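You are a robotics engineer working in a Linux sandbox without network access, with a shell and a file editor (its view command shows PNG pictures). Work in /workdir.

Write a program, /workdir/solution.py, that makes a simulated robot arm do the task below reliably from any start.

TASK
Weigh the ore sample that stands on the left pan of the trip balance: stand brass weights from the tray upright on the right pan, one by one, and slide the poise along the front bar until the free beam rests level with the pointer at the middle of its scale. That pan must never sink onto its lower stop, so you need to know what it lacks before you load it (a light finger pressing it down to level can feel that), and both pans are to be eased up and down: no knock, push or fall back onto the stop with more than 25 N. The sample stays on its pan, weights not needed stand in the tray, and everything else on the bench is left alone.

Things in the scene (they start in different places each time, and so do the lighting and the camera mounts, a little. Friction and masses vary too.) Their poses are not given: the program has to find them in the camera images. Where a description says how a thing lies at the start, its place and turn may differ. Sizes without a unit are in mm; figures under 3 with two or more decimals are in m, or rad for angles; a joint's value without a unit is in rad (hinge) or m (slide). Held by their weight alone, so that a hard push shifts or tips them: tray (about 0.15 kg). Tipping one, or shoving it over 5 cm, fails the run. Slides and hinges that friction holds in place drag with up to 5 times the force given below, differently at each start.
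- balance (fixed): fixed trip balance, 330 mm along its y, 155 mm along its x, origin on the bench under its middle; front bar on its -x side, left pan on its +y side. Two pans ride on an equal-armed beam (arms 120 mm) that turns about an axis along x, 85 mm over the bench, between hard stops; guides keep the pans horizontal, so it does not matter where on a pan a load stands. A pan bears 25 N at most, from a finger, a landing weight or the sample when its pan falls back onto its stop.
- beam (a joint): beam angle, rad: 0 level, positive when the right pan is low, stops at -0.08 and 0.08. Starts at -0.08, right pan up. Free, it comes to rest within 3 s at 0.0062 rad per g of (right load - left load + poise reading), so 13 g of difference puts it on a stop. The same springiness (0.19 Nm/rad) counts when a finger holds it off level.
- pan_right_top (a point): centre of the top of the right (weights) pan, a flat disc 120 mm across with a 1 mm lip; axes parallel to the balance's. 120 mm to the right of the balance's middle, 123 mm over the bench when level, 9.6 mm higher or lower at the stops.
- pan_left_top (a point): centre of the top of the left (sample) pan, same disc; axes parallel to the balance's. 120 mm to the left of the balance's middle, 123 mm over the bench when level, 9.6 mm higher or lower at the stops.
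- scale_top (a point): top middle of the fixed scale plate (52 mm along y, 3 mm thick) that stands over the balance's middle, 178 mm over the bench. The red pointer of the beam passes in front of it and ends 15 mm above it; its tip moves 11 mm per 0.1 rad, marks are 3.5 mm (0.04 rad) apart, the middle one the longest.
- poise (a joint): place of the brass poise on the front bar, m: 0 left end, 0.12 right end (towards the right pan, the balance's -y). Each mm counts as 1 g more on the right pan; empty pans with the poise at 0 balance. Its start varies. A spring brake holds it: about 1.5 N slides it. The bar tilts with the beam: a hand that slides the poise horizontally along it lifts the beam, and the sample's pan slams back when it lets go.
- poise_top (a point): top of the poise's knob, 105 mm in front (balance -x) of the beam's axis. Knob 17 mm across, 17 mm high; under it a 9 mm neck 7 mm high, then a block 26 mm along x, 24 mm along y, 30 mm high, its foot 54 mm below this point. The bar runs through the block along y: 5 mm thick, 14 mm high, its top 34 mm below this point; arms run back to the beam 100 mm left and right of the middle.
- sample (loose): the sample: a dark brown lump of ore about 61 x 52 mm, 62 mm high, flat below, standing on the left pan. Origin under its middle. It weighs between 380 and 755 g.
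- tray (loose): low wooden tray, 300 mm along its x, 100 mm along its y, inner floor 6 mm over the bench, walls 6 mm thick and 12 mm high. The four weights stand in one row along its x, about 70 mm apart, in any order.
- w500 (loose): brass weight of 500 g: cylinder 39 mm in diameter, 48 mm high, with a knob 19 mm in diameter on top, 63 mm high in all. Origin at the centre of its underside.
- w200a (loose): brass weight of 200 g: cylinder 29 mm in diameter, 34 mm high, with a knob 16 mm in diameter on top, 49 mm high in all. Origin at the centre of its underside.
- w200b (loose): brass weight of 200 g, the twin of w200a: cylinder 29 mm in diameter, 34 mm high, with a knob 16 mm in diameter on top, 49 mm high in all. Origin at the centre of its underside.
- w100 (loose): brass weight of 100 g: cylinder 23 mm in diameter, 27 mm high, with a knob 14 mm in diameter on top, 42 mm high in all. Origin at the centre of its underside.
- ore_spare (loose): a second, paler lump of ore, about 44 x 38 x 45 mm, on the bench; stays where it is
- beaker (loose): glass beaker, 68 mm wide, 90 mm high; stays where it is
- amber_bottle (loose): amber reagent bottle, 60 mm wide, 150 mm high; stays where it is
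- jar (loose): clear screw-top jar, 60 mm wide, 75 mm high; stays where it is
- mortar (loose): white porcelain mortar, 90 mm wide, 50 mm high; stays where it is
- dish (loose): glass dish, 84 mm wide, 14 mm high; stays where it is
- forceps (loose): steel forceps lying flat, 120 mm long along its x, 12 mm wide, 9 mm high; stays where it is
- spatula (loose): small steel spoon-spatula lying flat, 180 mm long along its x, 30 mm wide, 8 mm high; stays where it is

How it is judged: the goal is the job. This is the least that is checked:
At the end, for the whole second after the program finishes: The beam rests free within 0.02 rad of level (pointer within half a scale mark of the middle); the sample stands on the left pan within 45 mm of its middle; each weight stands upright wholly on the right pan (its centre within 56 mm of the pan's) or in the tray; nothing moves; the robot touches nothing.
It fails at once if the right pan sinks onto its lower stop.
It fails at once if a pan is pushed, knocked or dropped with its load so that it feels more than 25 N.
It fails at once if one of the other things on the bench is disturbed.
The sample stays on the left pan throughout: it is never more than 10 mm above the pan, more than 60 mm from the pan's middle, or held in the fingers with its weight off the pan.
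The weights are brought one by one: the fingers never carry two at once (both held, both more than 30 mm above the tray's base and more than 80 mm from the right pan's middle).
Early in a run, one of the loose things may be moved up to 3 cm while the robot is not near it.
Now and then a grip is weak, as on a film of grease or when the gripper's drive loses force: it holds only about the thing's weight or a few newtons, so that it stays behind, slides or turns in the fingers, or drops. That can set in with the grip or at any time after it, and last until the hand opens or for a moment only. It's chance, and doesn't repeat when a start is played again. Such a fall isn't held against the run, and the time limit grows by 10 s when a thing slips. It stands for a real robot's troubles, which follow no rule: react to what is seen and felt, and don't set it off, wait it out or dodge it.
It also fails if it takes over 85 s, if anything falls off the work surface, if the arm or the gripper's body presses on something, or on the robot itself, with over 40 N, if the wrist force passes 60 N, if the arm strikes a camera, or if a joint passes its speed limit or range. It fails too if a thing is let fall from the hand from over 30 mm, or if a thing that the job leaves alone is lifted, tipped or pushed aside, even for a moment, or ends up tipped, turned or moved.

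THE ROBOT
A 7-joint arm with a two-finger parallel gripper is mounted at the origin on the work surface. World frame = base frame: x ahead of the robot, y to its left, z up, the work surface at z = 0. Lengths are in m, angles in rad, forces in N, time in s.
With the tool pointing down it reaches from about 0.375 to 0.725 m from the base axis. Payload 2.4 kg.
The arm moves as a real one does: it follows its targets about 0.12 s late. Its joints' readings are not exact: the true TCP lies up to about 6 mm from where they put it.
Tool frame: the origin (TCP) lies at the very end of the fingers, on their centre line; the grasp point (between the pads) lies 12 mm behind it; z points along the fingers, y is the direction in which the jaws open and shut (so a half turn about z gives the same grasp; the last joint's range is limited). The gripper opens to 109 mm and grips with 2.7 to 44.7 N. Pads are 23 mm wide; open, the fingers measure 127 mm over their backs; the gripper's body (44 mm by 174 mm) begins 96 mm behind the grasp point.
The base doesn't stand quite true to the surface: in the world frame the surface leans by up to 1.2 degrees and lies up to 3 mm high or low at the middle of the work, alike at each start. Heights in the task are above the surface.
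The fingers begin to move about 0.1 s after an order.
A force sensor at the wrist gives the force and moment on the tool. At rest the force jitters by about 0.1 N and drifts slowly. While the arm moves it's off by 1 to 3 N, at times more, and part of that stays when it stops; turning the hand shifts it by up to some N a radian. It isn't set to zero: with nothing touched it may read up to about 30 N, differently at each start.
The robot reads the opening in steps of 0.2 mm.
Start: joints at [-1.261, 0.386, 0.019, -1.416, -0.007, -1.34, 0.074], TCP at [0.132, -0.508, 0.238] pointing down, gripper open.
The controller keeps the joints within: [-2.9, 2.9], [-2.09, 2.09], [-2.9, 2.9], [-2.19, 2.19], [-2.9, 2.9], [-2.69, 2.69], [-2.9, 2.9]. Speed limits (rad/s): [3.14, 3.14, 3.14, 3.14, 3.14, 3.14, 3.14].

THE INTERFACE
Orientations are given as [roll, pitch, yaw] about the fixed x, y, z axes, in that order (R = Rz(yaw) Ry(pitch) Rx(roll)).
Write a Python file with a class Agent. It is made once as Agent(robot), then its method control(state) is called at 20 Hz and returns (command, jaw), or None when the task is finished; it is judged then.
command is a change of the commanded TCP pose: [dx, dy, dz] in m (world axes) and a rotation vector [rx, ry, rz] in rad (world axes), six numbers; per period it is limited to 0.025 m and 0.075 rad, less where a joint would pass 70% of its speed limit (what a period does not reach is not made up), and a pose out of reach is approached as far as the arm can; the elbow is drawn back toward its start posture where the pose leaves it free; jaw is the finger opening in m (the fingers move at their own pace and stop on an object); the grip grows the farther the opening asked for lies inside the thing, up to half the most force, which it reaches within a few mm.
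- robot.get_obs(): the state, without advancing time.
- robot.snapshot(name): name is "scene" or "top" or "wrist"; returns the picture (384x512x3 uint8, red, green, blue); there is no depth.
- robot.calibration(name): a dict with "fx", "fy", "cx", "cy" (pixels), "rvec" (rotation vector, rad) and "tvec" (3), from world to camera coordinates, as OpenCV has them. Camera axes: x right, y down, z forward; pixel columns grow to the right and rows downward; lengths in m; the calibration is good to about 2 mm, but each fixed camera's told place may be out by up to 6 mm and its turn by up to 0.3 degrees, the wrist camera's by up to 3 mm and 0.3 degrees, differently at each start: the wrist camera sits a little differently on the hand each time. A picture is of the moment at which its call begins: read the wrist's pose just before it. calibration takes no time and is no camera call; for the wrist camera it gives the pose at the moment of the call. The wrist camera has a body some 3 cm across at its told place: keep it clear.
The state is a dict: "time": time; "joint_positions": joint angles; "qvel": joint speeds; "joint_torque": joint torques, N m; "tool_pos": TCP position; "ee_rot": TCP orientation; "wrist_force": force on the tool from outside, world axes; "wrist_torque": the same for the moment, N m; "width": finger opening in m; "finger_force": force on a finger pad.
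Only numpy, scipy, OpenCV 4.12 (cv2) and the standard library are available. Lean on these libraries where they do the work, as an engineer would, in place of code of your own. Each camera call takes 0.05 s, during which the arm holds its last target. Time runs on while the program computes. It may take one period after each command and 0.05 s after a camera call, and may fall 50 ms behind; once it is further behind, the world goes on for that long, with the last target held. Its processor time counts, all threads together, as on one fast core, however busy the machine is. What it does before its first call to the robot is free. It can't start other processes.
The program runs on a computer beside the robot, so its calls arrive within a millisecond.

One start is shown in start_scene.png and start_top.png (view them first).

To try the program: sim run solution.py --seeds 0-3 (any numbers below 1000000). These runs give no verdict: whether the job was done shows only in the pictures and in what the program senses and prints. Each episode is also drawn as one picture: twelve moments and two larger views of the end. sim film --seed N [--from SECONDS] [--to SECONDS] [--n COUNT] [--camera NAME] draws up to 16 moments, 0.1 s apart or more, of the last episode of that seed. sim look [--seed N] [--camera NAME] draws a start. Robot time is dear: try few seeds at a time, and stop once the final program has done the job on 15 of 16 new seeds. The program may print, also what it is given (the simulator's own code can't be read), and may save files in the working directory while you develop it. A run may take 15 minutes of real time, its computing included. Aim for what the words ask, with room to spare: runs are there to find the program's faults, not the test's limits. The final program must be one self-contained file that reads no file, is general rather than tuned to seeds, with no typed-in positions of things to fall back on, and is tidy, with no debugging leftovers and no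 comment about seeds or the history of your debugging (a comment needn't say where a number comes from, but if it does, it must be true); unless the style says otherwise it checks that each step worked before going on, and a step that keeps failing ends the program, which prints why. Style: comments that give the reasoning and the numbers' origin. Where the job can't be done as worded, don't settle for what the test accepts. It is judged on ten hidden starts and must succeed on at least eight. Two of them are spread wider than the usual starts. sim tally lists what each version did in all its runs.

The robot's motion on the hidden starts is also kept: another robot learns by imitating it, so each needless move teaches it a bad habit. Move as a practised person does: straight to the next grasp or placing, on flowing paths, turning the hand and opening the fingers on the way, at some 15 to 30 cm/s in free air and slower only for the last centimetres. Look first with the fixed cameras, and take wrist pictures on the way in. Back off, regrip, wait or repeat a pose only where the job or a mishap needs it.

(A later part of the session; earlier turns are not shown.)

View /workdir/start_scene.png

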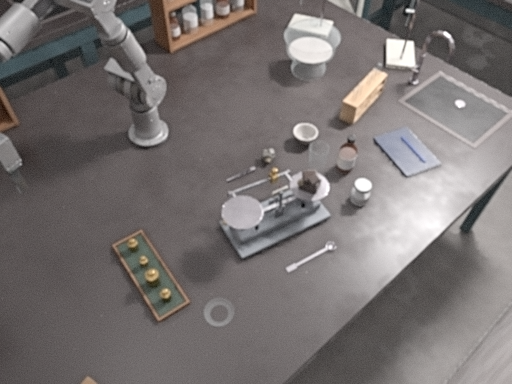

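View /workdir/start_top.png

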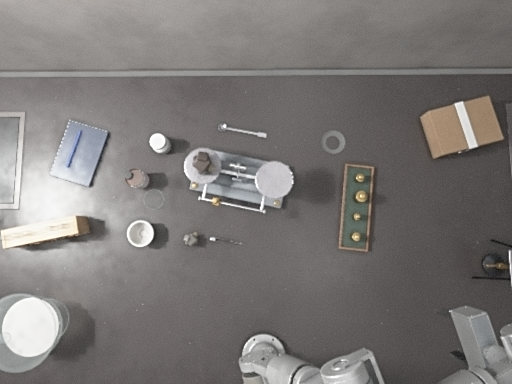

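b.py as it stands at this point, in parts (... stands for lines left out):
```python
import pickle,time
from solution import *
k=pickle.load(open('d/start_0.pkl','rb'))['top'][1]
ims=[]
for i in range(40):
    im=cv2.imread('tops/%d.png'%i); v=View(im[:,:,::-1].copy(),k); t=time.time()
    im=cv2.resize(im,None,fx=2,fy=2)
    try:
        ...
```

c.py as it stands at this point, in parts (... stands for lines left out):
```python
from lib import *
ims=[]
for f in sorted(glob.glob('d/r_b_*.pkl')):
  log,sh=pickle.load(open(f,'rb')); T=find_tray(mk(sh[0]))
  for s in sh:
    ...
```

```bash
cd /workdir; cp solution.py v2.py; cat > solution.py <<'E'
"""Weigh an ore sample on a trip balance.

1. The top camera finds the balance, its poise, the tray and the weights; wrist pictures taken
   on the way in refine each of them by fitting model edges.
2. The closed fingertips ease the empty right pan down to level: their load is what it lacks.
3. If the poise as it stands would make the planned weights too heavy, it is slid back first.
4. One or two weights are carried over and set down by touch.
5. The poise is slid by what still lacks, and the pointer is read and, if need be, corrected.

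The hand works with its jaws across the front bar and its camera on the side away from the
balance. That one attitude suits the pan, the tray and the poise, so it hardly has to turn.
The job is a generator that yields one command per control period. Units are m, rad, N, s, and
grams where loads are meant.
"""
from collections import deque
from dataclasses import dataclass, replace
from itertools import product

import cv2
import numpy as np
from scipy.optimize import least_squares
from scipy.spatial.transform import Rotation

cv2.setNumThreads(1)  # all threads' time is counted, so more of them gain nothing
X, Y, Z = np.eye(3)
DT = 0.05
LAG = 0.125  # the arm follows its targets about this late
N_PER_G = 0.00981

# The balance in its own frame and the tray, from the task's description.
AXIS_Z, ARM, STOP = 0.085, 0.120, 0.08
PAN_Z, PAN_R = 0.123, 0.060
BAR_X, POISE_RANGE = -0.105, 0.120
RAD_PER_G = 0.0062
TRAY_FLOOR, TRAY_WALL = 0.006, 0.012
# Sizes the description leaves out, measured in wrist pictures. The bar's middle is level with
# the beam's axis; heights on the beam are counted from there.
BAR_TOP, CAP_Y, CAP_TOP, ROD_HALF = 0.007, 0.1104, 0.010, 0.0037
LIP_R = 0.0613  # outer radius of a pan's lip
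SCALE_X = 0.0105  # the scale's face stands this far behind the pointer
SCREWS = ((-0.062, -0.147, 0.024), (-0.062, 0.147, 0.024))  # brass, so not to be taken for weights

FAST, CARRY, NEAR = 0.30, 0.25, 0.18  # m/s: empty hand, with a weight, final approach
CREEP = 0.012  # m/s into a contact: LAG lets the hand run on by only 1.5 mm
ACCEL = 0.7  # m/s^2
TURN_RATE = 1.1  # rad/s, inside the 1.5 rad/s that a command may ask for
JAW_PLAY = 0.018  # 9 mm each side of a weight; the gaps in the row are about 36 mm
POISE_JAW = 0.046  # 10 mm each side of the poise's block
SQUEEZE = 0.008  # an order this far inside a thing gives the full grip of 22 N
WEAK_GRIP = 12.0  # N, about half of that
LEAN = np.radians(30)  # of the hand when it takes a weight that lies on its side
LEVEL = 0.010  # rad, half of what is allowed
SAFE_EXCESS = 4  # g too much on the right; 13 g would sink the pan, and the pads feel to about 2 g


@dataclass(frozen=True)
class Kind:
    grams: int
    radius: float
    shoulder: float  # height of the cylinder under the knob
    knob_radius: float
    height: float


KINDS = {100: Kind(100, 0.0115, 0.027, 0.007, 0.042),
         200: Kind(200, 0.0145, 0.034, 0.008, 0.049),
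         500: Kind(500, 0.0195, 0.048, 0.0095, 0.063)}
# Lighter weight first: the pan is then held firmly on its stop when that one lands, and the
# last one still gives a step of at least 2 N to feel.
LOADS = {300: (100, 200), 400: (200, 200), 500: (500,), 600: (100, 500), 700: (200, 500)}


class Failure(Exception):
    """A step that cannot be completed; the text says why."""


# ---------------------------------------------------------------------------------- geometry

def rot(axis, angle=1.0):
    return cv2.Rodrigues(np.asarray(axis, float) * angle)[0]


def hand_frame(yaw, pitch):
    """Fingers down; a positive pitch leans the wrist towards the camera's side."""
    return rot(Z, yaw) @ rot(Y, pitch) @ rot(X, np.pi)


def at_height(p, z):
    return np.array([p[0], p[1], z])


def apart(a, b):
    """Horizontal distance."""
    return np.hypot(a[0] - b[0], a[1] - b[1])


def span(reach, step):
    return np.arange(-reach, reach + step / 2, step)


def segment(a, b, n):
    """Samples of a model edge, as rows of point and direction."""
    along = np.subtract(b, a)
    return np.c_[np.linspace(a, b, n), np.tile(along / np.linalg.norm(along), (n, 1))]


def circle(z, radius, n):
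    a = np.arange(n) * 2 * np.pi / n
    return np.c_[radius * np.cos(a), radius * np.sin(a), np.full(n, z), -np.sin(a), np.cos(a), np.zeros(n)]


def shifted(edges, t):
    """Edges moved by one shift, or a stack of them for an array of shifts."""
    return edges + np.concatenate([t, np.zeros_like(t)], axis=-1)[..., None, :]


def moved(edges, R, t):
    return np.hstack([edges[:, :3] @ R.T + t, edges[:, 3:] @ R.T])


# ------------------------------------------------------------------------------ vision tools

def sample(image, px):
    return cv2.remap(image, px.astype(np.float32), None, cv2.INTER_LINEAR)


def yellowness(rgb):
    """In wrist pictures about 0.3 on brass, 0.1 on the tray's wood and 0 on felt, steel and bench."""
    return (np.minimum(rgb[..., 0], rgb[..., 1]) - rgb[..., 2]) / (rgb[..., 0] + 30)


def centroid(contour_or_mask):
    m = cv2.moments(contour_or_mask)
    return np.array([m["m10"], m["m01"]]) / max(m["m00"], 1e-9)


class View:
    """One picture, with the pose of the camera that took it."""

    def __init__(self, image, calib):
        self.image = image
        self.smooth = cv2.GaussianBlur(image.astype(np.float32), (0, 0), 0.8)
        self.R = rot(calib["rvec"])
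        self.eye = -self.R.T @ np.asarray(calib["tvec"], float)
        self.f = np.array([calib["fx"], calib["fy"]])
        self.c = np.array([calib["cx"], calib["cy"]])
        self.clear = np.ones(image.shape[:2], np.float32)  # 0 where the hand hides the scene

    def project(self, points):
        cam = (points - self.eye) @ self.R.T
        return cam[..., :2] / np.maximum(cam[..., 2:], 1e-3) * self.f + self.c

    def on_plane(self, pixel, point, normal=Z):
        ray = self.R.T @ np.append((pixel - self.c) / self.f, 1.0)
        return self.eye + ray * ((point - self.eye) @ normal) / (ray @ normal)

    def metres_per_pixel(self, point):
        return (point - self.eye) @ self.R[2] / self.f[0]

    def blank(self):
        return np.zeros(self.clear.shape, np.uint8)

    def hide_hand(self, tcp, hand, width):
        self.clear[318:] = 0  # the gripper's body fills the rows below
        for side in (-1, 1):
            corners = np.array(list(product((-0.015, 0.015), side * (width / 2 + np.array([-0.002, 0.011])),
                                            (0.002, -0.085))))
            cv2.fillConvexPoly(self.clear, cv2.convexHull(self.project(tcp + corners @ hand.T).astype(np.int32)), 0)

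    def plan(self, origin, R, half, cell):
        """The picture resampled on a rectangle in a plane, and the points sampled."""
        x, y = np.meshgrid(span(half[0], cell), span(half[1], cell))
        points = origin + np.stack([x, y, 0 * x], axis=-1) @ R.T
        return sample(self.smooth, self.project(points)), points

    def pixels_and_normals(self, edges):
        px = self.project(edges[..., :3])
        along = self.project(edges[..., :3] + 1e-3 * edges[..., 3:]) - px
        along /= np.linalg.norm(along, axis=-1, keepdims=True) + 1e-9
        return px, along[..., ::-1] * [-1, 1]

    def contrast(self, px, normal):
        """Colour step across the normals at a 2-D array of pixels; 0 where hidden."""
        step = sample(self.smooth, px + normal) - sample(self.smooth, px - normal)
        seen = sample(self.clear, px + 2 * normal) * sample(self.clear, px - 2 * normal)
        return np.sqrt(np.einsum("ijk,ijk->ij", step, step) / 3) * (seen > 0.99)

    def brass_blobs(self, ignore=None):
        """Outlines of brass things of a weight's size; the opening cuts off thin streaks of tray wall."""
        mask = (yellowness(self.smooth) > 0.15).astype(np.uint8)
        if ignore is not None:
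            mask[ignore > 0] = 0
        mask = cv2.morphologyEx(mask, cv2.MORPH_OPEN, cv2.getStructuringElement(cv2.MORPH_ELLIPSE, (7, 7)))
        contours, _ = cv2.findContours(mask, cv2.RETR_EXTERNAL, cv2.CHAIN_APPROX_SIMPLE)
        return [c for c in contours if cv2.contourArea(c) > 150]


def best_match(view, candidates):
    """Index of the best in a stack of edge models. Contrast is capped so that glints don't decide."""
    return np.argmax(np.minimum(view.contrast(*view.pixels_and_normals(candidates)), 30).mean(axis=1))


def best_shift(view, edges, reach, step):
    shifts = np.array(list(product(span(reach, step), span(reach, step), [0.0])))
    return shifts[best_match(view, shifted(edges, shifts))]


def fit_edges(view, model, start, sigma, reaches=(4, 3, 2)):
    """Move the edges model(x) onto the picture's, looking `reaches` pixels to each side in turn.

    sigma says how far each parameter may be expected to lie from `start`. Returns x and the
    share of the visible samples that ended within a pixel of an edge.
    """
    x = start = np.array(start, float)
    sigma = np.array(sigma)
    for reach in reaches:
        px, normal = view.pixels_and_normals(model(x))
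        offsets = span(reach, 0.5)
        profile = view.contrast(px[:, None] + offsets[:, None] * normal[:, None], normal[:, None])
        k = np.argmax(profile[:, 1:-1] * np.exp(-0.5 * (offsets[1:-1] / reach) ** 2), axis=1) + 1
        lo, mid, hi = (profile[np.arange(len(k)), k + i] for i in (-1, 0, 1))
        miss = offsets[k] + 0.5 * np.clip(0.5 * (lo - hi) / np.minimum(lo - 2 * mid + hi, -1e-6), -1, 1)
        seen = profile.min(axis=1) > 0
        use = seen & (mid > 8)  # weaker steps are texture and noise
        if use.sum() < 12:
            return x, 0.0
        jacobian = np.stack([100 * ((view.project(model(x + 0.01 * d)[:, :3]) - px) * normal).sum(axis=1)
                             for d in np.diag(sigma)], axis=1)
        system = np.vstack([jacobian[use], np.eye(len(x))])
        wanted = np.r_[miss[use], (start - x) / sigma]
        fit = least_squares(lambda u: system @ u - wanted, np.zeros(len(x)), lambda u: system.copy(),
                            loss="cauchy", f_scale=reach / 4, max_nfev=12)
        x = x + fit.x * sigma
    return x, np.sum(np.abs(fit.fun[:use.sum()]) < 1.0) / seen.sum()


# Expected errors of a pose (shift, then rotation vector). The top camera is too far away to
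# tell height or lean; the wrist camera tells both.
FROM_TOP = (0.005, 0.005, 1e-4, 1e-4, 1e-4, 0.03)
FROM_WRIST = (0.003, 0.003, 0.004, 0.006, 0.006, 0.015)


def refine(view, thing, sigma, reach=0.0, reaches=(4, 3, 2)):
    """The balance or tray with its pose fitted to the picture, after a search of `reach` around it."""
    def posed(x):
        return replace(thing, origin=thing.origin + x[:3], R=rot(x[3:]) @ thing.R)

    start = np.r_[best_shift(view, thing.edges()[::2], reach, 0.0015), 0, 0, 0]
    x, matched = fit_edges(view, lambda x: posed(x).edges(), start, sigma, reaches)
    if matched < 0.4:  # good fits reach 0.7 and more
        raise Failure(f"the {type(thing).__name__.lower()} is not recognised in the picture")
    return posed(x)


def lens_offset(view, tcp, hand, width):
    """Where the wrist camera is from its told place (tool axes), by where it sees the open fingertips."""
    parts = []
    for side in (-1, 1):
        y = side * width / 2
        parts += [segment((-0.009, y, 0), (0.009, y, 0), 10),  # the pad's end
                  segment((-0.0115, y, -0.003), (-0.0115, y, -0.030), 8),  # its far side
                  segment((0.0125, y + side * 0.004, 0), (0.0125, y + side * 0.007, 0), 5)]  # the finger's end
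    edges = moved(np.vstack(parts), hand, tcp)
    shift, matched = fit_edges(view, lambda x: shifted(edges, x), best_shift(view, edges, 0.005, 0.0005), [0.003] * 3)
    if matched < 0.4:
        raise Failure("the fingertips are not recognised in the wrist picture")
    return -hand.T @ shift


# ------------------------------------------------------------------------------- the balance

# Top edges of the front bar, of the arms that carry it and of its end caps, about the beam's axis.
BEAM_EDGES = np.vstack(
    [segment((x, -0.092, BAR_TOP), (x, 0.092, BAR_TOP), 24) for x in (BAR_X - 0.0023, BAR_X + 0.0023)]
    + [segment((-0.098, y + d, ROD_HALF), (-0.065, y + d, ROD_HALF), 7)
       for y, d in product((-0.1, 0.1), (-ROD_HALF, ROD_HALF))]
    + [segment((BAR_X - 0.004, y + d, CAP_TOP), (BAR_X + 0.004, y + d, CAP_TOP), 3)
       for y, d in product((-CAP_Y, CAP_Y), (-0.0028, 0.0028))])
PAN_EDGES = circle(0.001, LIP_R, 64)
# Points in the poise's block and on top of its knob, about the bar's middle.
POISE_POINTS = np.vstack([list(product((-0.010, -0.006, 0.006, 0.010), span(0.012, 0.003), (0.005, 0.017))),
                          circle(0.041, 0.007, 16)[:, :3]])


@dataclass
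class Balance:
    origin: np.ndarray
    R: np.ndarray
    angle: float = -STOP
    poise: float = 0.0

    @property
    def yaw(self):
        return np.arctan2(self.R[1, 0], self.R[0, 0])

    @property
    def beam_R(self):
        return self.R @ rot(X, self.angle)

    def point(self, x, y, z):
        return self.origin + self.R @ [x, y, z]

    def pan(self, side=-1):
        """Middle of the right pan's top, or of the left's for side 1."""
        return self.point(0, side * ARM * np.cos(self.angle), PAN_Z + side * ARM * np.sin(self.angle))

    def poise_centre(self):
        """Where the bar's middle passes through the poise."""
        return self.point(0, 0, AXIS_Z) + self.beam_R @ [BAR_X, POISE_RANGE / 2 - self.poise, 0]

    def edges(self):
        return np.vstack([moved(BEAM_EDGES, self.beam_R, self.point(0, 0, AXIS_Z)),
                          moved(PAN_EDGES, self.R, self.pan()),
                          moved(PAN_EDGES[::2], self.R, self.pan(1))])


def find_balance(top):
    """Try each pan-sized circle as the right pan, at each yaw that has the bar towards the robot."""
    grey = cv2.cvtColor(top.smooth.astype(np.uint8), cv2.COLOR_RGB2GRAY)
    shape = Balance(np.zeros(3), np.eye(3))
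    pan, edges = shape.pan(), shape.edges()[::2]
    radius = LIP_R / top.metres_per_pixel(top.on_plane(top.c, pan))
    discs = cv2.HoughCircles(grey, cv2.HOUGH_GRADIENT, 1, radius, param1=50, param2=8,
                             minRadius=int(radius - 2), maxRadius=int(radius + 2))
    if discs is None:
        raise Failure("no pan is seen in the top picture")
    centres = [top.on_plane(disc[:2], pan) for disc in discs[0, :10]]
    poses = [(R, centre - R @ pan) for R in (rot(Z, yaw) for yaw in span(1.0, 0.04)) for centre in centres]
    R, origin = poses[best_match(top, np.array([moved(edges, *pose) for pose in poses]))]
    return refine(top, Balance(origin, R), FROM_TOP)


def find_poise(view, balance):
    """The poise's place on the bar: the middle of the stretch where its model covers the most brass."""
    R = balance.beam_R
    places = np.arange(-0.02, POISE_RANGE + 0.02, 0.0005)
    points = replace(balance, poise=0).poise_centre() + POISE_POINTS @ R.T - places[:, None, None] * R[:, 1]
    cover = np.clip(yellowness(sample(view.smooth, view.project(points))), 0, 0.15).mean(axis=1)
    cover -= np.median(cover)
    if cover.max() < 0.02:
        raise Failure("the poise is not seen on its bar")
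    return np.average(places, weights=np.maximum(cover - 0.7 * cover.max(), 0))


def read_pointer(view, balance):
    """The beam's angle, or None. The marks are found in the same picture, so pose errors cancel."""
    cell = 0.0002
    y, z = np.meshgrid(-span(0.030, cell), 0.167 - span(0.019, cell))
    plane = balance.origin + np.stack([np.full_like(y, SCALE_X), y, z], axis=-1) @ balance.R.T
    face = sample(view.image, view.project(plane))[..., 0].astype(np.float32)  # in red the pointer is pale
    marks = np.zeros_like(face)
    for i in range(-5, 6):  # widths and lengths as seen in wrist pictures
        half, foot = (0.0009, 0.167) if i == 0 else (0.0006, 0.1715)
        marks[(np.abs(y - i * 0.0035) < half) & (z > foot) & (z < 0.1775)] = -1
    left, above = 40, 35  # cells trimmed off the template, which is how far it can search
    template = cv2.GaussianBlur(marks, (0, 0), 2)[above:-55, left:-left]
    _, quality, _, (col, row) = cv2.minMaxLoc(cv2.matchTemplate(face, template, cv2.TM_CCOEFF_NORMED))
    origin = balance.point(0, (left - col) * cell, (above - row) * cell)

    tip = view.project(balance.point(0, 0, 0.180)).astype(int)
    corner = np.maximum(tip - 35, 0)
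    rgb = view.smooth[corner[1]:tip[1] + 35, corner[0]:tip[0] + 35]
    red = np.clip((rgb[..., 0] - rgb[..., 1:].max(axis=2)) / (rgb[..., 0] + 20) - 0.2, 0, 0.2)
    if quality < 0.4 or red.sum() < 1.5:
        return None
    _, side, up = balance.R.T @ (view.on_plane(centroid(red) + corner, origin, balance.R[:, 0]) - origin)
    return np.arctan2(-side, up - AXIS_Z)


# ---------------------------------------------------------------------- the tray and weights

def rim_line(inset):
    x, y = 0.150 - inset, 0.050 - inset
    return np.vstack([segment((-0.14, s * y, TRAY_WALL), (0.14, s * y, TRAY_WALL), 16) for s in (-1, 1)]
                     + [segment((s * x, -0.04, TRAY_WALL), (s * x, 0.04, TRAY_WALL), 8) for s in (-1, 1)])


RIM_EDGES = np.vstack([rim_line(0.0), rim_line(0.006)])
RIM_MIDDLE = rim_line(0.003)[:, :3]


@dataclass
class Tray:
    origin: np.ndarray
    R: np.ndarray

    def edges(self):
        return moved(RIM_EDGES, self.R, self.origin)

    def holds(self, p):
        return np.all(np.abs(self.R.T @ (p - self.origin))[:2] < (0.147, 0.047))


def follow_rim(view, tray, reach, step, yaws, lifts=(0.0,)):
    """The pose nearby that lays the rim's middle line on the most wood.

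    Edges alone would not do for a search: the rim's inner and outer ones look alike.
    """
    wood = cv2.GaussianBlur(np.clip(view.smooth[..., 0] - view.smooth[..., 1], 0, 30), (0, 0), 1.0)
    origins = tray.origin + np.array(list(product(span(reach, step), span(reach, step), lifts)))
    turns = [rot(Z, yaw) @ tray.R for yaw in yaws]
    scores = np.array([sample(wood, view.project(origins[:, None] + RIM_MIDDLE @ R.T)).mean(axis=1) for R in turns])
    i, j = np.unravel_index(scores.argmax(), scores.shape)
    return Tray(origins[j], turns[i])


def find_tray(top):
    """Match green felt in a brown rim over all the bench that the arm can reach."""
    cell, half = 0.005, 34
    rgb, points = top.plan(np.array([0.45, 0, 0.01]), np.eye(3), (0.5, 0.8), cell)
    green = rgb[..., 1] - rgb[..., 0]
    x, y = np.meshgrid(*[np.arange(-half, half + 1) * cell] * 2)
    found = []
    for yaw in span(0.8, 0.08):
        along, across = np.abs(x * np.cos(yaw) + y * np.sin(yaw)), np.abs(y * np.cos(yaw) - x * np.sin(yaw))
        outside = np.maximum(along - 0.147, across - 0.047)
        felt, rim = (outside < -0.008) & (across > 0.012), np.abs(outside - 0.002) < 0.006
        match = cv2.matchTemplate(green, felt.astype(np.float32) - rim, cv2.TM_CCOEFF_NORMED)
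        _, score, _, (col, row) = cv2.minMaxLoc(match)
        found.append((score, Tray(at_height(points[row + half, col + half], 0.0), rot(Z, yaw))))
    score, tray = max(found, key=lambda f: f[0])
    if score < 0.3:  # the tray scores 0.5 to 0.7
        raise Failure("the tray is not seen in the top picture")
    return follow_rim(top, tray, 0.006, 0.0015, span(0.06, 0.01))


def refine_tray(view, tray):
    """The tray's pose, height included, from a wrist picture; it may have been moved by 3 cm."""
    tray = follow_rim(view, tray, 0.044, 0.004, span(0.03, 0.03))
    tray = follow_rim(view, tray, 0.0045, 0.0015, span(0.045, 0.015), span(0.009, 0.003))
    return refine(view, tray, FROM_WRIST, reaches=(2, 2))


@dataclass(eq=False)
class Weight:
    kind: Kind
    base: np.ndarray  # centre of the underside
    heading: float = None  # None if it stands; if it lies, the direction from its base to its knob

    @property
    def R(self):
        return np.eye(3) if self.heading is None else rot(Z, self.heading) @ rot(Y, np.pi / 2)

    @property
    def centre(self):
        return self.base + self.R[:, 2] * self.kind.shoulder / 2

    def edges(self):
        """Rims of shoulder and knob; their chamfers make them look a little smaller than they are."""
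        kind = self.kind
        rims = [circle(kind.shoulder, kind.radius - 0.0005, 32), circle(kind.height, kind.knob_radius - 0.0005, 12)]
        return moved(np.vstack(rims), self.R, self.base)

    def paint(self, view, mask, grow=0.0):
        kind = self.kind
        for radius, ends in (kind.radius, (0, kind.shoulder)), (kind.knob_radius, (kind.shoulder, kind.height)):
            rings = np.vstack([circle(z, radius + grow, 16)[:, :3] for z in ends])
            hull = cv2.convexHull(np.round(16 * view.project(self.base + rings @ self.R.T)).astype(np.int32))
            cv2.fillConvexPoly(mask, hull, 1, shift=4)
        return mask


def find_weights(top, tray):
    """The four yellowest spots in the tray, named by their order of size, smallest first."""
    rgb, points = top.plan(tray.origin + 0.04 * Z, tray.R, (0.136, 0.032), 0.002)
    brass = rgb[..., :2].min(axis=2) - rgb[..., 2]
    brass -= np.percentile(brass, 20)
    peaks, found = cv2.GaussianBlur(brass, (0, 0), 3), []
    for _ in range(4):
        _, peak, _, (col, row) = cv2.minMaxLoc(peaks)
        if peak < 3:
            raise Failure("four weights are not seen in the tray")
        distance = np.linalg.norm(points - points[row, col], axis=2)
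        spot = (distance < 0.028) & (brass > 0.5 * peak)
        found.append((spot.sum(), at_height(points[spot].mean(axis=0), TRAY_FLOOR)))
        peaks[distance < 0.038] = 0
    found.sort(key=lambda f: f[0])
    return [Weight(KINDS[grams], base) for grams, (_, base) in zip((100, 200, 200, 500), found)]


def fit_standing(view, weight, reach, z_sigma=1e-5):
    """The base of a standing weight within `reach` of where it is thought to be, or None."""
    edges = weight.edges()
    start = best_shift(view, edges[::2], reach, 0.0012)
    shift, matched = fit_edges(view, lambda x: shifted(edges, x), start, (0.003, 0.003, z_sigma), (2, 2))
    return weight.base + shift if matched > 0.5 else None


def kind_of(view, blob, shoulder):
    """The kind of standing weight whose radius is nearest the blob's inscribed circle."""
    inside = cv2.distanceTransform(cv2.fillPoly(view.blank(), [blob], 1), cv2.DIST_L2, 5).max()
    radius = inside * view.metres_per_pixel(shoulder)
    return min(KINDS.values(), key=lambda kind: abs(kind.radius + 0.0006 - radius))  # colour bleeds a little


def fit_fallen(view, kind, blob, floor):
    """The weight, standing or lying on a floor, whose outline covers the blob best, and their overlap."""
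    seen = cv2.fillPoly(view.blank(), [blob], 1)

    def attempt(heading):
        weight = Weight(kind, np.zeros(3), heading)
        level = (floor + (kind.shoulder / 2 if heading is None else kind.radius)) * Z
        target = view.on_plane(centroid(blob), level)
        weight.base = target - weight.centre
        weight.base += target - view.on_plane(centroid(weight.paint(view, view.blank())), level)
        drawn = weight.paint(view, view.blank())
        return weight, np.count_nonzero(drawn & seen) / np.count_nonzero(drawn | seen)

    rough, _ = max(map(attempt, np.radians(np.arange(0, 360, 20))), key=lambda f: f[1])
    return max(map(attempt, [None, *(rough.heading + np.radians(span(12, 3)))]), key=lambda f: f[1])


def new_brass(view, first, ignore):
    """How clearly, and where within reach, a fixed camera sees brass that wasn't there at first."""
    gain = yellowness(view.smooth) - cv2.dilate(yellowness(first.smooth), np.ones((5, 5), np.uint8))
    gain[ignore > 0] = 0
    x, y = np.meshgrid(np.arange(0.1, 0.8, 0.004), span(0.8, 0.004))
    points = np.stack([x, y, np.full_like(x, 0.02)], axis=-1)
    gain = sample(cv2.GaussianBlur(gain, (0, 0), 1.5), view.project(points)) * (np.abs(np.hypot(x, y) - 0.55) < 0.23)
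    return gain.max(), points.reshape(-1, 3)[gain.argmax()]


# ------------------------------------------------------------------------------ motion tools

def rounded_path(points, cuts):
    """Even samples of a polyline whose inner corners are rounded off from `cuts` away."""
    out = [points[0]]
    u = np.linspace(0, 1, 25)[:, None]
    for i, cut in enumerate(cuts, start=1):
        before, corner, after = out[-1], points[i], points[i + 1]
        share = 1.0 if i == len(cuts) else cut / (cut + cuts[i])  # of a leg that two corners use
        a = corner + (before - corner) * min(1.0, cut / (np.linalg.norm(before - corner) + 1e-9))
        b = corner + (after - corner) * min(share, cut / (np.linalg.norm(after - corner) + 1e-9))
        out += [*((1 - u) ** 2 * a + 2 * u * (1 - u) * corner + u ** 2 * b)]
    out = np.array(out + [points[-1]])
    s = np.r_[0, np.cumsum(np.linalg.norm(np.diff(out, axis=0), axis=1))]
    even = np.linspace(0, s[-1], max(5, int(s[-1] / 0.002)))
    return np.array([np.interp(even, s, c) for c in out.T]).T


def path_times(path, speed, v_start, v_end):
    """The times at a path's samples, within `speed` and the limits of acceleration along and across it."""
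    steps = np.diff(path, axis=0)
    ds = np.linalg.norm(steps, axis=1).mean() + 1e-9
    bend = np.linalg.norm(np.diff(steps, axis=0), axis=1) / ds ** 2
    v = np.r_[v_start, np.minimum(speed, np.sqrt(1.5 * ACCEL / (bend + 1e-6))), v_end]
    for i in range(1, len(v)):
        v[i] = min(v[i], np.sqrt(v[i - 1] ** 2 + 2 * ACCEL * ds))
    for i in reversed(range(len(v) - 1)):
        v[i] = min(v[i], np.sqrt(v[i + 1] ** 2 + 2 * ACCEL * ds))
    return np.r_[0, np.cumsum(2 * ds / (v[1:] + v[:-1]))]


# The undersides of the gripper's body and of the camera, in tool axes.
HAND_POINTS = np.array([*product((-0.022, 0.022), span(0.087, 0.029), [-0.108]),
                        *product((0.048, 0.088), (-0.02, 0.02), [-0.16])])


def clearance(tcp, hand, opening, obstacles):
    """Least gap between the hand and upright cylinders given as (middle of the top, radius)."""
    profile = ((0, 0), (0.01, 0), (0.01, -0.04), (0.04, -0.085))  # a finger and its carriage
    fingers = [(x, side * (opening / 2 + y), z)
               for x, side, (y, z) in product((-0.0125, 0, 0.0125), (-1, 1), profile)]
    tops, radii = map(np.array, zip(*obstacles))
    gaps = (tcp + np.vstack([fingers, HAND_POINTS]) @ hand.T)[:, None] - tops
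    return np.maximum(np.linalg.norm(gaps[..., :2], axis=2) - radii, gaps[..., 2]).min()


class Arm:
    """Senses and basic moves. The moves are generators of commands."""

    def __init__(self, robot):
        self.robot = robot
        self.state = robot.get_obs()
        self.history = deque(maxlen=20)
        self.lens_offset = np.zeros(3)
        # What has been commanded. The yaw is never wrapped, which keeps the last joint in its range.
        self.pos, self.hand = self.tcp()
        self.turn = np.array([self.state["ee_rot"][2], 0.0])  # yaw, pitch
        self.velocity = np.zeros(3)
        self.jaw = self.state["width"]

    def tcp(self):
        return np.array(self.state["tool_pos"]), Rotation.from_euler("xyz", self.state["ee_rot"]).as_matrix()

    def mean(self, key, n):
        return np.mean([state[key] for state in list(self.history)[-n:]], axis=0)

    def look(self, camera="wrist", hide_hand=True):
        self.state = self.robot.get_obs()
        calib = self.robot.calibration(camera)
        view = View(self.robot.snapshot(camera), calib)
        if camera == "wrist":
            tcp, hand = self.tcp()
            view.eye += hand @ self.lens_offset
            if hide_hand:
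                view.hide_hand(tcp, hand, self.state["width"])
        return view

    def step(self, pos, turn=None):
        if turn is not None:
            self.turn = turn
        hand = hand_frame(*self.turn)
        command = np.r_[pos - self.pos, Rotation.from_matrix(hand @ self.hand.T).as_rotvec()]
        self.velocity = command[:3] / DT
        self.pos, self.hand = np.array(pos), hand
        return command

    def wait(self, seconds):
        for _ in range(round(seconds / DT)):
            yield self.step(self.pos)

    def brake(self):
        while (speed := np.linalg.norm(self.velocity)) > 2 * ACCEL * DT:
            yield self.step(self.pos + self.velocity * DT * (1 - 2 * ACCEL * DT / speed))
        yield self.step(self.pos)

    def glide(self, goal, via=(), turn=None, speed=FAST, end_speed=0.0, until=None):
        """Flow on from the present speed to `goal`, round the corners via = [(point, cut), ...].

        The hand turns on the way, but not before it has risen to the first corner. Returns True,
        still moving, as soon as until() holds.
        """
        path = rounded_path([self.pos, *(p for p, _ in via), goal], [cut for _, cut in via])
        times = path_times(path, speed, np.linalg.norm(self.velocity), end_speed)
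        start = self.turn
        change = np.zeros(2) if turn is None else turn - start
        rising = via and via[0][0][2] > self.pos[2]
        t_from = times[np.linalg.norm(path - via[0][0], axis=1).argmin()] if rising else 0.0
        t_turn = 0.75 * (times[-1] - t_from) + 1e-6
        stretch = max(1.0, 1.5 * np.linalg.norm(change) / TURN_RATE / t_turn)  # smoothstep peaks at 1.5 times
        times = np.where(times > t_from, t_from + (times - t_from) * stretch, times)
        for t in np.linspace(0, times[-1], int(times[-1] / DT) + 2)[1:]:
            u = np.clip((t - t_from) / (t_turn * stretch), 0, 1)
            yield self.step(np.array([np.interp(t, times, c) for c in path.T]), start + change * u * u * (3 - 2 * u))
            if until is not None and until():
                return True
        return False

    def within(self, goal, distance):
        return lambda: np.linalg.norm(self.pos - goal) < distance

    def rise(self, z):
        """A corner straight above the hand: at height z, or as far up as its speed carries it."""
        return at_height(self.pos, max(z, self.pos[2] + 0.001 + max(self.velocity[2], 0) ** 2 / ACCEL)), 0.03

    def touch_down(self, lowest, threshold):
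        """Creep down until something bears the hand up. Returns the force read before, None if nothing does.

        The wrist sensor's zero wanders, so each reading is compared with those just before it.
        """
        free = [state["wrist_force"][2] for state in list(self.history)[-3:]]
        while self.pos[2] > lowest:
            yield self.step(self.pos - CREEP * DT * Z)
            zero = np.median(free[-12:])
            if self.state["wrist_force"][2] - zero > threshold:
                yield from self.wait(0.15)
                if self.mean("wrist_force", 3)[2] - zero > threshold:
                    return zero
            free.append(self.state["wrist_force"][2])
        return None

    def grip(self, size):
        """Close on a thing of this size; True if it is there."""
        self.jaw = size - SQUEEZE
        yield from self.wait(0.2)
        for _ in range(20):
            before = self.state["width"]
            yield self.step(self.pos)
            if before - self.state["width"] < 0.0003:
                break
        return abs(self.state["width"] - size) < 0.003

    def let_go(self, opening):
        self.jaw = opening
        for _ in range(20):
            yield self.step(self.pos)
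            if self.state["width"] > opening - 0.006:
                return
        raise Failure("the fingers do not open")


# ----------------------------------------------------------------------------------- the job

class Agent(Arm):
    def __init__(self, robot):
        super().__init__(robot)
        self.balance = self.tray = None
        self.first_views = {}
        self.spare, self.on_pan = [], []
        self.pan_z = None  # of the right pan on its upper stop, as felt
        self.lack = None  # grams that the right side is short of
        self.job = self.run()

    def control(self, state):
        self.state = state
        self.history.append(state)
        try:
            command = next(self.job)
        except StopIteration:
            return None
        except Failure as why:
            print(f"Stopped at {state['time']:.1f} s: {why}.")
            return None
        return command, self.jaw

    @property
    def work_turn(self):
        return np.array([self.balance.yaw - np.pi / 2, 0.0])

    @property
    def clear_z(self):
        """A height at which the fingertips pass over the right pan and what is on it."""
        return self.pan_z + max([0.04] + [w.kind.height + 0.02 for w in self.on_pan])

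    def run(self):
        self.survey()
        yield from self.weigh()
        sample_mass = self.lack + 1000 * self.balance.poise
        # Leave the poise 10 to 110 g of its 120, so that it has room to correct either way.
        load = int(np.clip((sample_mass - 10) // 100 * 100, min(LOADS), max(LOADS)))
        print(f"The sample feels like {sample_mass:.0f} g; loading {load} g.")
        yield from self.make_room(load)
        # Two weights go side by side across the jaws' line, the first on the far side from the tray.
        for grams, offset in zip(LOADS[load], (0.026, -0.026) if len(LOADS[load]) == 2 else (0.0,)):
            yield from self.bring(grams, offset)
        angle = yield from self.level_beam()
        print(f"The beam rests at {angle:+.3f} rad with {load} g and the poise at {1000 * self.balance.poise:.1f} g.")

    def survey(self):
        self.first_views = {camera: self.look(camera) for camera in ("top", "scene")}
        self.lens_offset = lens_offset(self.look(hide_hand=False), *self.tcp(), self.state["width"])
        top = self.first_views["top"]
        self.balance = find_balance(top)
        self.balance.poise = find_poise(top, self.balance)
        self.tray = find_tray(top)
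        self.spare = find_weights(top, self.tray)

    def weigh(self):
        """Ease the right pan down to level with the closed fingertips, and back up."""
        self.jaw = 0.0
        pan = self.balance.pan()
        yield from self.glide(pan + 0.02 * Z, [(pan + 0.10 * Z, 0.08)], self.work_turn, until=self.within(pan, 0.065))
        # The top camera's and the arm's errors together come to some 2 cm at worst.
        self.balance = refine(self.look(), self.balance, FROM_WRIST, reach=0.021)
        pan = self.balance.pan()
        yield from self.glide(pan + 0.009 * Z, [(pan + 0.027 * Z, 0.015)], self.work_turn, 0.12, CREEP)
        zero = yield from self.touch_down(pan[2] - 0.009, 1.3)  # the pan needs at least 2.4 N to move
        if zero is None:
            raise Failure("the right pan is not felt where it was seen")
        # The touch also shows by how much the wrist camera misjudges heights.
        self.pan_z = self.mean("tool_pos", 4)[2]
        self.lens_offset[2] -= self.pan_z - pan[2]
        self.balance.origin[2] += self.pan_z - pan[2]

        yield from self.glide(at_height(self.pos, self.pan_z - ARM * STOP), speed=0.02)
        yield from self.wait(0.65)  # until the beam's damping no longer adds to the force
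        spring = (STOP - (self.pan_z - self.mean("tool_pos", 4)[2]) / ARM) / RAD_PER_G
        # The two pads share the load, and read it to about 2 g. The wrist sensor has been as
        # much as 55 g out, so it serves only to catch a gross error.
        self.lack = 2 * self.mean("finger_force", 4) / N_PER_G + spring
        by_wrist = (self.mean("wrist_force", 10)[2] - zero) / N_PER_G + spring
        yield from self.glide(at_height(self.pos, self.pan_z - 0.002), speed=0.02, end_speed=CREEP)
        yield from self.glide(at_height(self.pos, self.pan_z + 0.004), speed=CREEP, end_speed=CREEP)
        if abs(self.lack - by_wrist) > 120:
            raise Failure(f"the pads feel {self.lack:.0f} g on the pan but the wrist {by_wrist:.0f} g")

    # The poise

    def come_over_poise(self):
        """Fly in over the poise with the beam on its stop, and sight it at the start of the descent."""
        self.jaw = max(self.jaw, POISE_JAW)
        grip = self.balance.poise_centre()
        high = max(self.clear_z, grip[2] + 0.125)
        yield from self.glide(grip, [self.rise(high), (at_height(grip, high), 0.04)], self.work_turn,
                              until=self.within(grip, 0.095))
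        view = self.look()
        self.balance = refine(view, self.balance, FROM_WRIST, reach=0.003)
        self.balance.poise = find_poise(view, self.balance)

    def slide_poise(self, grams):
        """Slide the poise along the bar as it is tilted now.

        The block is held front and back at the height of the beam's axis, so neither closing
        the fingers nor the drag of the brake turns the beam.
        """
        balance = self.balance
        shift = np.clip(balance.poise + grams / 1000, 0.0, POISE_RANGE) - balance.poise
        along = -np.sign(shift) * balance.beam_R[:, 1]
        grip = balance.poise_centre() + 0.001 * Z
        self.jaw = POISE_JAW
        yield from self.glide(grip, [(grip + 0.06 * Z, 0.03)], self.work_turn, NEAR)
        yield from self.wait(0.2)
        zero = self.mean("wrist_force", 3)
        held = yield from self.grip(0.026)

        # Sideways the arm yields about 1 mm per N, so the travel is steered by the measured pose.
        start = self.tcp()[0]
        slack = (self.pos - start) @ along
        speed = done = run_on = 0.0
        for _ in range(120):
            before, done = done, (self.tcp()[0] - start) @ along
            run_on = (done - before) * LAG / DT
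            force = self.mean("wrist_force", 2) - zero
            # Stop too if the block is lost or jams: its brake drags with 7.5 N at most.
            if not held or abs(shift) - done < run_on + 0.0002 or self.state["width"] < 0.023 or abs(force @ along) > 14:
                break
            speed = min(np.clip(2.2 * (abs(shift) - done), 0.008, 0.07), speed + 0.015)
            across = force - along * (force @ along)  # yielding to it keeps the hand from levering the beam
            yield self.step(self.pos + along * speed * DT + 4e-5 * (across - np.clip(across, -1.0, 1.0)))
        if held:  # take the strain out of the arm, or it would spring on when the fingers open
            strain = (self.pos - self.tcp()[0]) @ along - slack - run_on + 0.003
            yield self.step(self.pos - along * strain)
            yield from self.wait(0.1)
        yield from self.let_go(POISE_JAW)

    def sight_slid_poise(self, view):
        """Count only what the poise is seen to have moved, since it may have slipped in the fingers."""
        place = find_poise(view, self.balance)
        self.lack -= 1000 * (place - self.balance.poise)
        self.balance.poise = place

    def make_room(self, load):
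        """Slide the poise back beforehand if the load would otherwise weigh the right pan down."""
        if load - self.lack < SAFE_EXCESS:
            return
        yield from self.come_over_poise()
        for _ in range(4):
            yield from self.slide_poise(self.lack - load)
            yield from self.glide(self.pos + 0.08 * Z, end_speed=NEAR)
            view = self.look()
            self.balance = refine(view, self.balance, FROM_WRIST)
            self.sight_slid_poise(view)
            if load - self.lack < SAFE_EXCESS:
                return
            yield from self.brake()
        raise Failure("the poise does not slide back")

    def read_beam(self):
        """Go to where the camera sees scale and poise, and read the pointer once it stands still."""
        self.jaw = max(self.jaw, POISE_JAW)
        at_poise = self.pos[2] < self.pan_z - 0.02
        corner = self.rise(self.pan_z + 0.035 if at_poise else self.clear_z)
        yield from self.glide(self.balance.point(BAR_X, 0.005, 0.195), [corner], self.work_turn)
        angles = []
        for _ in range(30):
            yield from self.wait(0.15)
            view = self.look()
            angle = read_pointer(view, self.balance)
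            if angle is None:
                continue
            self.balance = refine(view, replace(self.balance, angle=np.clip(angle, -STOP, STOP)), FROM_WRIST)
            angles.append(angle)
            if len(angles) >= 4 and np.ptp(angles[-4:]) < 0.003:  # a reading scatters by about 0.001
                self.sight_slid_poise(view)
                return np.mean(angles[-2:])
        raise Failure("the pointer cannot be read at rest")

    def level_beam(self):
        if self.lack > 16:  # the beam is still on its stop, where the pointer tells nothing
            yield from self.come_over_poise()
            yield from self.slide_poise(self.lack)
        for _ in range(6):
            angle = yield from self.read_beam()
            if abs(angle) < LEVEL:
                return angle
            # On the stop at least 13 g lack, so a step of 16 g cannot overshoot.
            self.lack = -angle / RAD_PER_G if angle > 0.006 - STOP else max(self.lack, 16)
            if (POISE_RANGE - self.balance.poise if self.lack > 0 else self.balance.poise) < 0.001:
                raise Failure("the poise is at the end of its bar and the beam is not level")
            yield from self.slide_poise(self.lack)
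        raise Failure("the beam does not come level")

    # The weights

    def bring(self, grams, offset):
        """Stand a weight on the right pan, `offset` to the left of its middle."""
        weight = yield from self.come_over_weight(KINDS[grams])
        self.spare.remove(weight)
        spot = self.balance.pan() + offset * self.balance.R[:, 1]
        for _ in range(4):
            placed = (yield from self.grasp(weight)) and (yield from self.carry(weight, spot))
            if not placed:
                print(f"The {grams} g weight is not on the pan at {self.state['time']:.1f} s; looking for it.")
                weight = yield from self.find_again(weight)
                # Dropped upright on the pan, it may stay if it leaves room for the next one.
                stays = apart(weight.base, spot) < 0.010 if offset > 0 else apart(weight.base, self.balance.pan()) < 0.038
                placed = weight.heading is None and stays
            if placed:
                self.on_pan.append(weight)
                self.lack -= grams
                return
        raise Failure(f"the {grams} g weight keeps slipping")

    def come_over_weight(self, kind):
        """Fly in over the nearest weight of a kind, and sight it at the start of the descent."""
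        for _ in range(3):
            weight = min((w for w in self.spare if w.kind is kind), key=lambda w: apart(w.base, self.balance.pan()))
            self.jaw = 2 * kind.radius + JAW_PLAY
            grip, turn, _ = self.plan_grasp(weight)
            yield from self.glide(grip, [self.rise(self.clear_z), (at_height(grip, self.clear_z), 0.06)], turn,
                                  until=self.within(grip, 0.125))
            seen = self.sight_row(self.look(), weight)
            if seen is kind:
                return weight
            yield from self.brake()
            # Two weights next in size were mixed up in the top picture.
            twins = [w for w in self.spare if w.kind is seen]
            if twins:
                other = twins[0] if seen.grams > kind.grams else twins[-1]
                weight.kind, other.kind = seen, kind
        raise Failure(f"no {kind.grams} g weight is found in the tray")

    def sight_row(self, view, wanted):
        """Update the tray, a weight and its neighbours; returns the kind it turns out to be, if seen."""
        old, self.tray = self.tray, refine_tray(view, self.tray)
        for weight in self.spare:
            weight.base = self.tray.origin + self.tray.R @ old.R.T @ (weight.base - old.origin)
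        blobs, seen = view.brass_blobs(), None
        # The wanted weight comes last: if it was moved, a neighbour's blob could be as near as its own.
        for weight in sorted((w for w in self.spare if apart(w.base, wanted.base) < 0.11), key=lambda w: w is wanted):
            level = weight.base + weight.kind.shoulder * Z
            tops = [view.on_plane(centroid(blob), level) for blob in blobs]
            i = min(range(len(blobs)), key=lambda i: apart(tops[i], level), default=None)
            if i is None or apart(tops[i], level) > (0.045 if weight is wanted else 0.035):
                continue
            blob = blobs.pop(i)
            kind = kind_of(view, blob, tops[i]) if weight is wanted else weight.kind
            base = fit_standing(view, Weight(kind, at_height(tops[i], weight.base[2])), 0.012)
            if base is not None:
                weight.base = base
                seen = kind if weight is wanted else None
        return seen

    def plan_grasp(self, weight):
        """TCP, turn and finger opening for a weight: the least turning that leaves 8 mm of room."""
        kind, balance = weight.kind, self.balance
        obstacles = [(w.base + w.kind.height * Z, w.kind.radius) for w in self.spare + self.on_pan if w is not weight]
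        obstacles += [(balance.point(BAR_X, y, 0.11), 0.012) for y in span(0.11, 0.02)]
        obstacles += [(balance.point(0.005, y, 0.195), 0.012) for y in span(0.02, 0.02)]  # scale and pointer
        obstacles += [(balance.point(x, -0.145, 0.025), 0.022) for x in span(0.057, 0.019)]  # the base's right end
        if weight.base[2] < self.pan_z - 0.04:
            obstacles.append((balance.pan() + 0.002 * Z, LIP_R))
        if weight.heading is None:
            # Low on the body, which leaves the most pad on it, yet above the tray's wall.
            grip = weight.base + 0.3 * kind.shoulder * Z
            turns = [self.work_turn + [yaw, 0] for yaw in np.radians(np.arange(-60, 121, 10))]
        else:
            # The wrist leans towards the knob. The leaning pads' corners reach 6 mm below the TCP
            # here, and 11 mm when the weight is stood up.
            grip = at_height(weight.base + weight.R[:, 2] * max(0.017, 0.4 * kind.shoulder),
                             weight.base[2] - kind.radius + (0.012 if self.tray.holds(weight.centre) else 0.010))
            turns = [np.array([weight.heading + k * np.pi, LEAN * (-1.0) ** k]) for k in range(-3, 2)]
        bearing = np.arctan2(grip[1], grip[0])
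        options = [(clearance(grip, hand_frame(*turn), opening, obstacles), opening, turn)
                   for opening in (2 * kind.radius + JAW_PLAY, 2 * kind.radius + JAW_PLAY / 2)
                   for turn in turns if abs(turn[0] - bearing) < 2.5]  # the last joint ends at 2.9
        room, opening, turn = max(options, key=lambda o: (min(o[0], 0.008), o[1], -abs(o[2][0] - self.work_turn[0])))
        if room < -0.002:
            raise Failure(f"there is no room for the hand at the {kind.grams} g weight")
        return grip, turn, opening

    def grasp(self, weight):
        grip, turn, self.jaw = self.plan_grasp(weight)
        opening = self.jaw
        if weight.heading is None:
            yield from self.glide(grip, [(grip + 0.085 * Z, 0.02)], turn, NEAR)
        else:  # turn while still high; the fingertips then come so near the floor that they feel their way
            above = at_height(grip, max(self.pos[2] - 0.02, grip[2] + 0.09))
            yield from self.glide(above, turn=turn, speed=NEAR)
            yield from self.glide(grip + 0.008 * Z, speed=NEAR, end_speed=CREEP)
            yield from self.touch_down(grip[2], 2.0)
        yield from self.wait(0.1)
        if (yield from self.grip(2 * weight.kind.radius)):
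            return True
        yield from self.let_go(opening)
        return False

    def place_in_hand(self, weight, base, shifts):
        """Which of the shifts from `base` (all in tool axes) best matches the standing weight in the fingers."""
        view = self.look(hide_hand=False)
        tcp, hand = self.tcp()
        edges = Weight(weight.kind, tcp + hand @ base).edges()
        return shifts[best_match(view, shifted(edges, shifts @ hand.T))]

    def placing_turn(self, spot):
        """The turn that stands up a weight gripped lying: the wrist leans out over the balance's right end.

        Of the directions that leave the other weight free, the one is taken that puts the wrist,
        some 0.26 m from the TCP, in the middle of the arm's reach.
        """
        lean = min(self.work_turn[0] + np.radians(np.arange(-45, 31, 15)),
                   key=lambda yaw: abs(apart(spot + 0.26 * rot(Z, yaw)[:, 0], (0, 0)) - 0.58))
        if self.turn[1] < 0:
            return np.array([lean, np.pi / 2 - LEAN])
        return np.array([lean + np.pi, LEAN - np.pi / 2])

    def carry(self, weight, spot):
        """Carry the gripped weight over and set it down by touch; True if it then stands there."""
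        kind, start, standing = weight.kind, self.pos, weight.heading is None
        opening = 2 * kind.radius + JAW_PLAY
        tcp, hand = self.tcp()
        base = hand.T @ (weight.base - tcp)
        if standing:
            search = np.array(list(product(span(0.005, 0.0005), [0.0], span(0.004, 0.001))))
            first_seen = base + self.place_in_hand(weight, base, search)
        turn = self.work_turn if standing else self.placing_turn(spot)
        goal = at_height(spot, self.pan_z) - hand_frame(*turn) @ base
        # High enough to clear the pan's rim even if the weight slides to the very ends of the pads.
        high = goal[2] + (0.7 * kind.shoulder + 0.008 if standing else 0.08)
        if start[2] > self.pan_z - 0.03:  # off the pan itself, which has to be eased up with it
            yield from self.glide(at_height(start, self.pan_z + 0.02), speed=0.02, end_speed=0.02)
            high = max(high, self.clear_z + 0.02)
        free_way = apart(start, self.balance.pan()) - PAN_R - kind.radius
        via = [(at_height(start, high), np.clip(free_way, 0.02, 0.08)), (at_height(goal, high), 0.02)]

        def lost():
            return self.state["width"] < 2 * kind.radius - 0.004

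        def weak_at_lift_off():
            return self.state["finger_force"] < WEAK_GRIP and np.linalg.norm(self.pos - start) < 0.02

        def stop():
            return lost() or weak_at_lift_off() or np.linalg.norm(self.pos - goal) < high - goal[2] - 0.004 < high - start[2] + 1 and self.velocity[2] < -0.01

        yield from self.glide(goal + 0.006 * Z, via, turn, CARRY, CREEP, stop)
        if weak_at_lift_off() and not lost():  # barely off the floor: rather let it stand than carry it so
            yield from self.brake()
            yield from self.glide(start, speed=0.05)
            yield from self.wait(0.15)
            yield from self.let_go(opening)
            return False
        slid = 0.0
        if standing and not lost():
            slid = max(0.0, self.place_in_hand(weight, first_seen, np.arange(-0.002, 0.036, 0.0005)[:, None] * Z)[2])
        felt = None
        if not lost():
            margin = 0.006 if standing else 0.012
            yield from self.glide(goal + (slid + margin) * Z, turn=turn, speed=0.1, end_speed=CREEP, until=lost)
            if not lost():
                felt = yield from self.touch_down(goal[2] - 0.010, 1.1, )
        if lost():
            yield from self.brake()
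            return False
        if felt is None:
            raise Failure(f"the {kind.grams} g weight does not meet the pan")
        yield from self.let_go(opening)
        weight.base, weight.heading = at_height(spot, self.pan_z), None
        if not standing:
            yield from self.glide(self.pos - 0.05 * self.hand[:, 2] + 0.01 * Z, speed=NEAR)
            return False
        yield from self.glide(self.pos + 0.03 * Z, end_speed=NEAR)
        return fit_standing(self.look(hide_hand=False), weight, 0.006, 0.003) is not None

    def floor_under(self, view, pixel, kind):
        """Height of what a weight seen at this pixel rests on: the pan, the tray or the bench."""
        if apart(view.on_plane(pixel, (self.pan_z + kind.radius) * Z), self.balance.pan()) < PAN_R + 0.005:
            return self.pan_z - ARM * (STOP + np.clip((kind.grams - self.lack) * RAD_PER_G, -STOP, STOP))
        p = view.on_plane(pixel, self.tray.origin + (TRAY_FLOOR + kind.radius) * Z)
        if self.tray.holds(p):
            return self.tray.origin[2] + TRAY_FLOOR
        ends = self.tray.origin, self.balance.origin
        return np.average([end[2] for end in ends], weights=[1 / apart(p, end) for end in ends])

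    def known_brass(self, view):
        """Mask of what is accounted for: the other weights, the poise, the screws and the sample."""
        mask, balance = view.blank(), self.balance
        for weight in self.spare + self.on_pan:
            weight.paint(view, mask, grow=0.003)
        for point, radius in [(balance.poise_centre() + 0.015 * Z, 0.035), (balance.pan(1) + 0.03 * Z, 0.07),
                              *((balance.point(*screw), 0.014) for screw in SCREWS)]:
            u, v = view.project(point)
            if abs(u) + abs(v) < 3000:
                cv2.circle(mask, (int(u), int(v)), int(radius / view.metres_per_pixel(point)), 1, -1)
        return mask

    def watch_for(self, kind):
        """The unaccounted-for weight under the wrist camera, once it has stopped rolling; None if not seen."""
        last = None
        for _ in range(12):
            yield from self.wait(0.15)
            view = self.look()
            blobs = sorted(view.brass_blobs(self.known_brass(view)), key=cv2.contourArea)[-2:]
            fits = [fit_fallen(view, kind, blob, self.floor_under(view, centroid(blob), kind)) for blob in blobs]
            weight, overlap = max(fits, key=lambda f: f[1], default=(None, 0.0))
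            if overlap < 0.45:
                return None
            if last is not None and apart(weight.centre, last.centre) < 0.0015:
                break
            last = weight
        if weight.heading is None and (base := fit_standing(view, weight, 0.006)) is not None:
            weight.base = base
        return weight

    def find_again(self, weight):
        """Find a weight that slipped, and end above it with it sighted from there."""
        kind = weight.kind
        self.jaw = 2 * kind.radius + JAW_PLAY
        yield from self.brake()
        target = self.pos if self.pos[2] > self.pan_z else weight.base
        for _ in range(5):
            over_pan = apart(target, self.balance.pan()) < PAN_R + 0.01
            spot = at_height(target, self.pan_z + (0.11 if over_pan else 0.03))
            via = []
            if apart(spot, self.pos) > 0.02 or np.abs(self.turn - self.work_turn).max() > 0.1:
                high = max(self.clear_z + 0.03, spot[2])
                via, spot = [self.rise(high)], at_height(spot, high)
            yield from self.glide(spot, via, self.work_turn)
            found = yield from self.watch_for(kind)
            if found is not None and apart(found.centre, self.pos) < 0.04:
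                return found
            if found is not None:
                target = found.centre
                continue
            views = {camera: self.look(camera) for camera in self.first_views}
            gain, point = max((new_brass(view, self.first_views[camera], self.known_brass(view))
                               for camera, view in views.items()), key=lambda f: f[0])
            target = point if gain > 0.04 else weight.base
        raise Failure(f"the {kind.grams} g weight that slipped is not found")
E
python3 - <<'E'
s=open('/workdir/solution.py').read()
a=s.index("        def stop():\n"); b=s.index("        if weak_at_lift_off() and not lost()")
s=s[:a]+'''        def over_goal():
            return apart(self.pos, goal) < 0.01 and self.velocity[2] < 0

        yield from self.glide(goal + 0.006 * Z, via, turn, CARRY, CREEP,
                              until=lambda: lost() or weak_at_lift_off() or over_goal())
'''+s[b:]
s=s.replace("1.1, )","1.1)")
open('/workdir/solution.py','w').write(s)
w=open('/workdir/wrap.txt').read().replace('def look(s, camera="wrist"):\n        v=super().look(camera)','def look(s, camera="wrist", hide_hand=True):\n        v=super().look(camera,hide_hand)').replace("if hasattr(s,'balance')","if s.balance")
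open('/workdir/wrap.txt','w').write(w)
E
cat >> lib.py <<'E'
def rotvec(m): return Rotation.from_matrix(m).as_rotvec()
E
cat > c.py <<'E'
from lib import *
import time
k=pickle.load(open('d/start_0.pkl','rb'))['top'][1]
for i in range(40):
    v=View(cv2.imread('tops/%d.png'%i)[:,:,::-1].copy(),k); b=find_balance(v); find_poise(v,b); find_weights(v,find_tray(v))
for f in sorted(glob.glob('d/r_b_*.pkl')):
  log,sh=pickle.load(open(f,'rb')); T=find_tray(mk(sh[0]))
  for s in sh:
    if s['by']=='come_over_weight':
        v=mk(s); r=[]
        for d in ([0,0,0],[.025,0.01,.005],[-.01,.025,-.004]):
            t0=time.time(); t=refine_tray(v,Tray(T.origin+d,T.R)); r.append(round(float(t.origin[2]*1e3),1))
        print(f,t.origin-T.origin,rotvec(t.R)-rotvec(T.R),r,round(time.time()-t0,3))
E
python3 c.py
```

```text
d/r_b_0028.pkl [-0.005  -0.0009  0.0061] [-0.0037  0.0083 -0.0131] [6.1, 6.1, 6.1] 0.029
d/r_b_0028.pkl [-0.0047 -0.0014  0.0054] [ 0.0002  0.0105 -0.0123] [5.4, 5.4, 5.4] 0.031
d/r_b_0113.pkl [ 0.0056 -0.0126  0.0054] [-0.0001  0.0019 -0.0113] [5.5, 5.3, 5.4] 0.031
d/r_b_0175.pkl [ 0.0035 -0.0042  0.002 ] [ 0.0004  0.0113 -0.0174] [2.2, 0.6, 2.0] 0.057
d/r_b_0175.pkl [ 0.0032 -0.0037  0.0021] [-0.0014  0.0031 -0.0194] [2.0, 2.1, 2.1] 0.051
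d/r_b_0352.pkl [0.0006 0.0015 0.0045] [-0.0005  0.0014 -0.0217] [4.3, 4.3, 4.5] 0.025
d/r_b_0395.pkl [ 0.0031 -0.0027  0.0017] [ 0.0003  0.0079 -0.0182] [1.5, 1.7, 1.7] 0.029
d/r_b_0874.pkl [ 0.0015 -0.0093 -0.0153] [-0.0003  0.0009 -0.0142] [-14.8, 4.8, -15.3] 0.029
```

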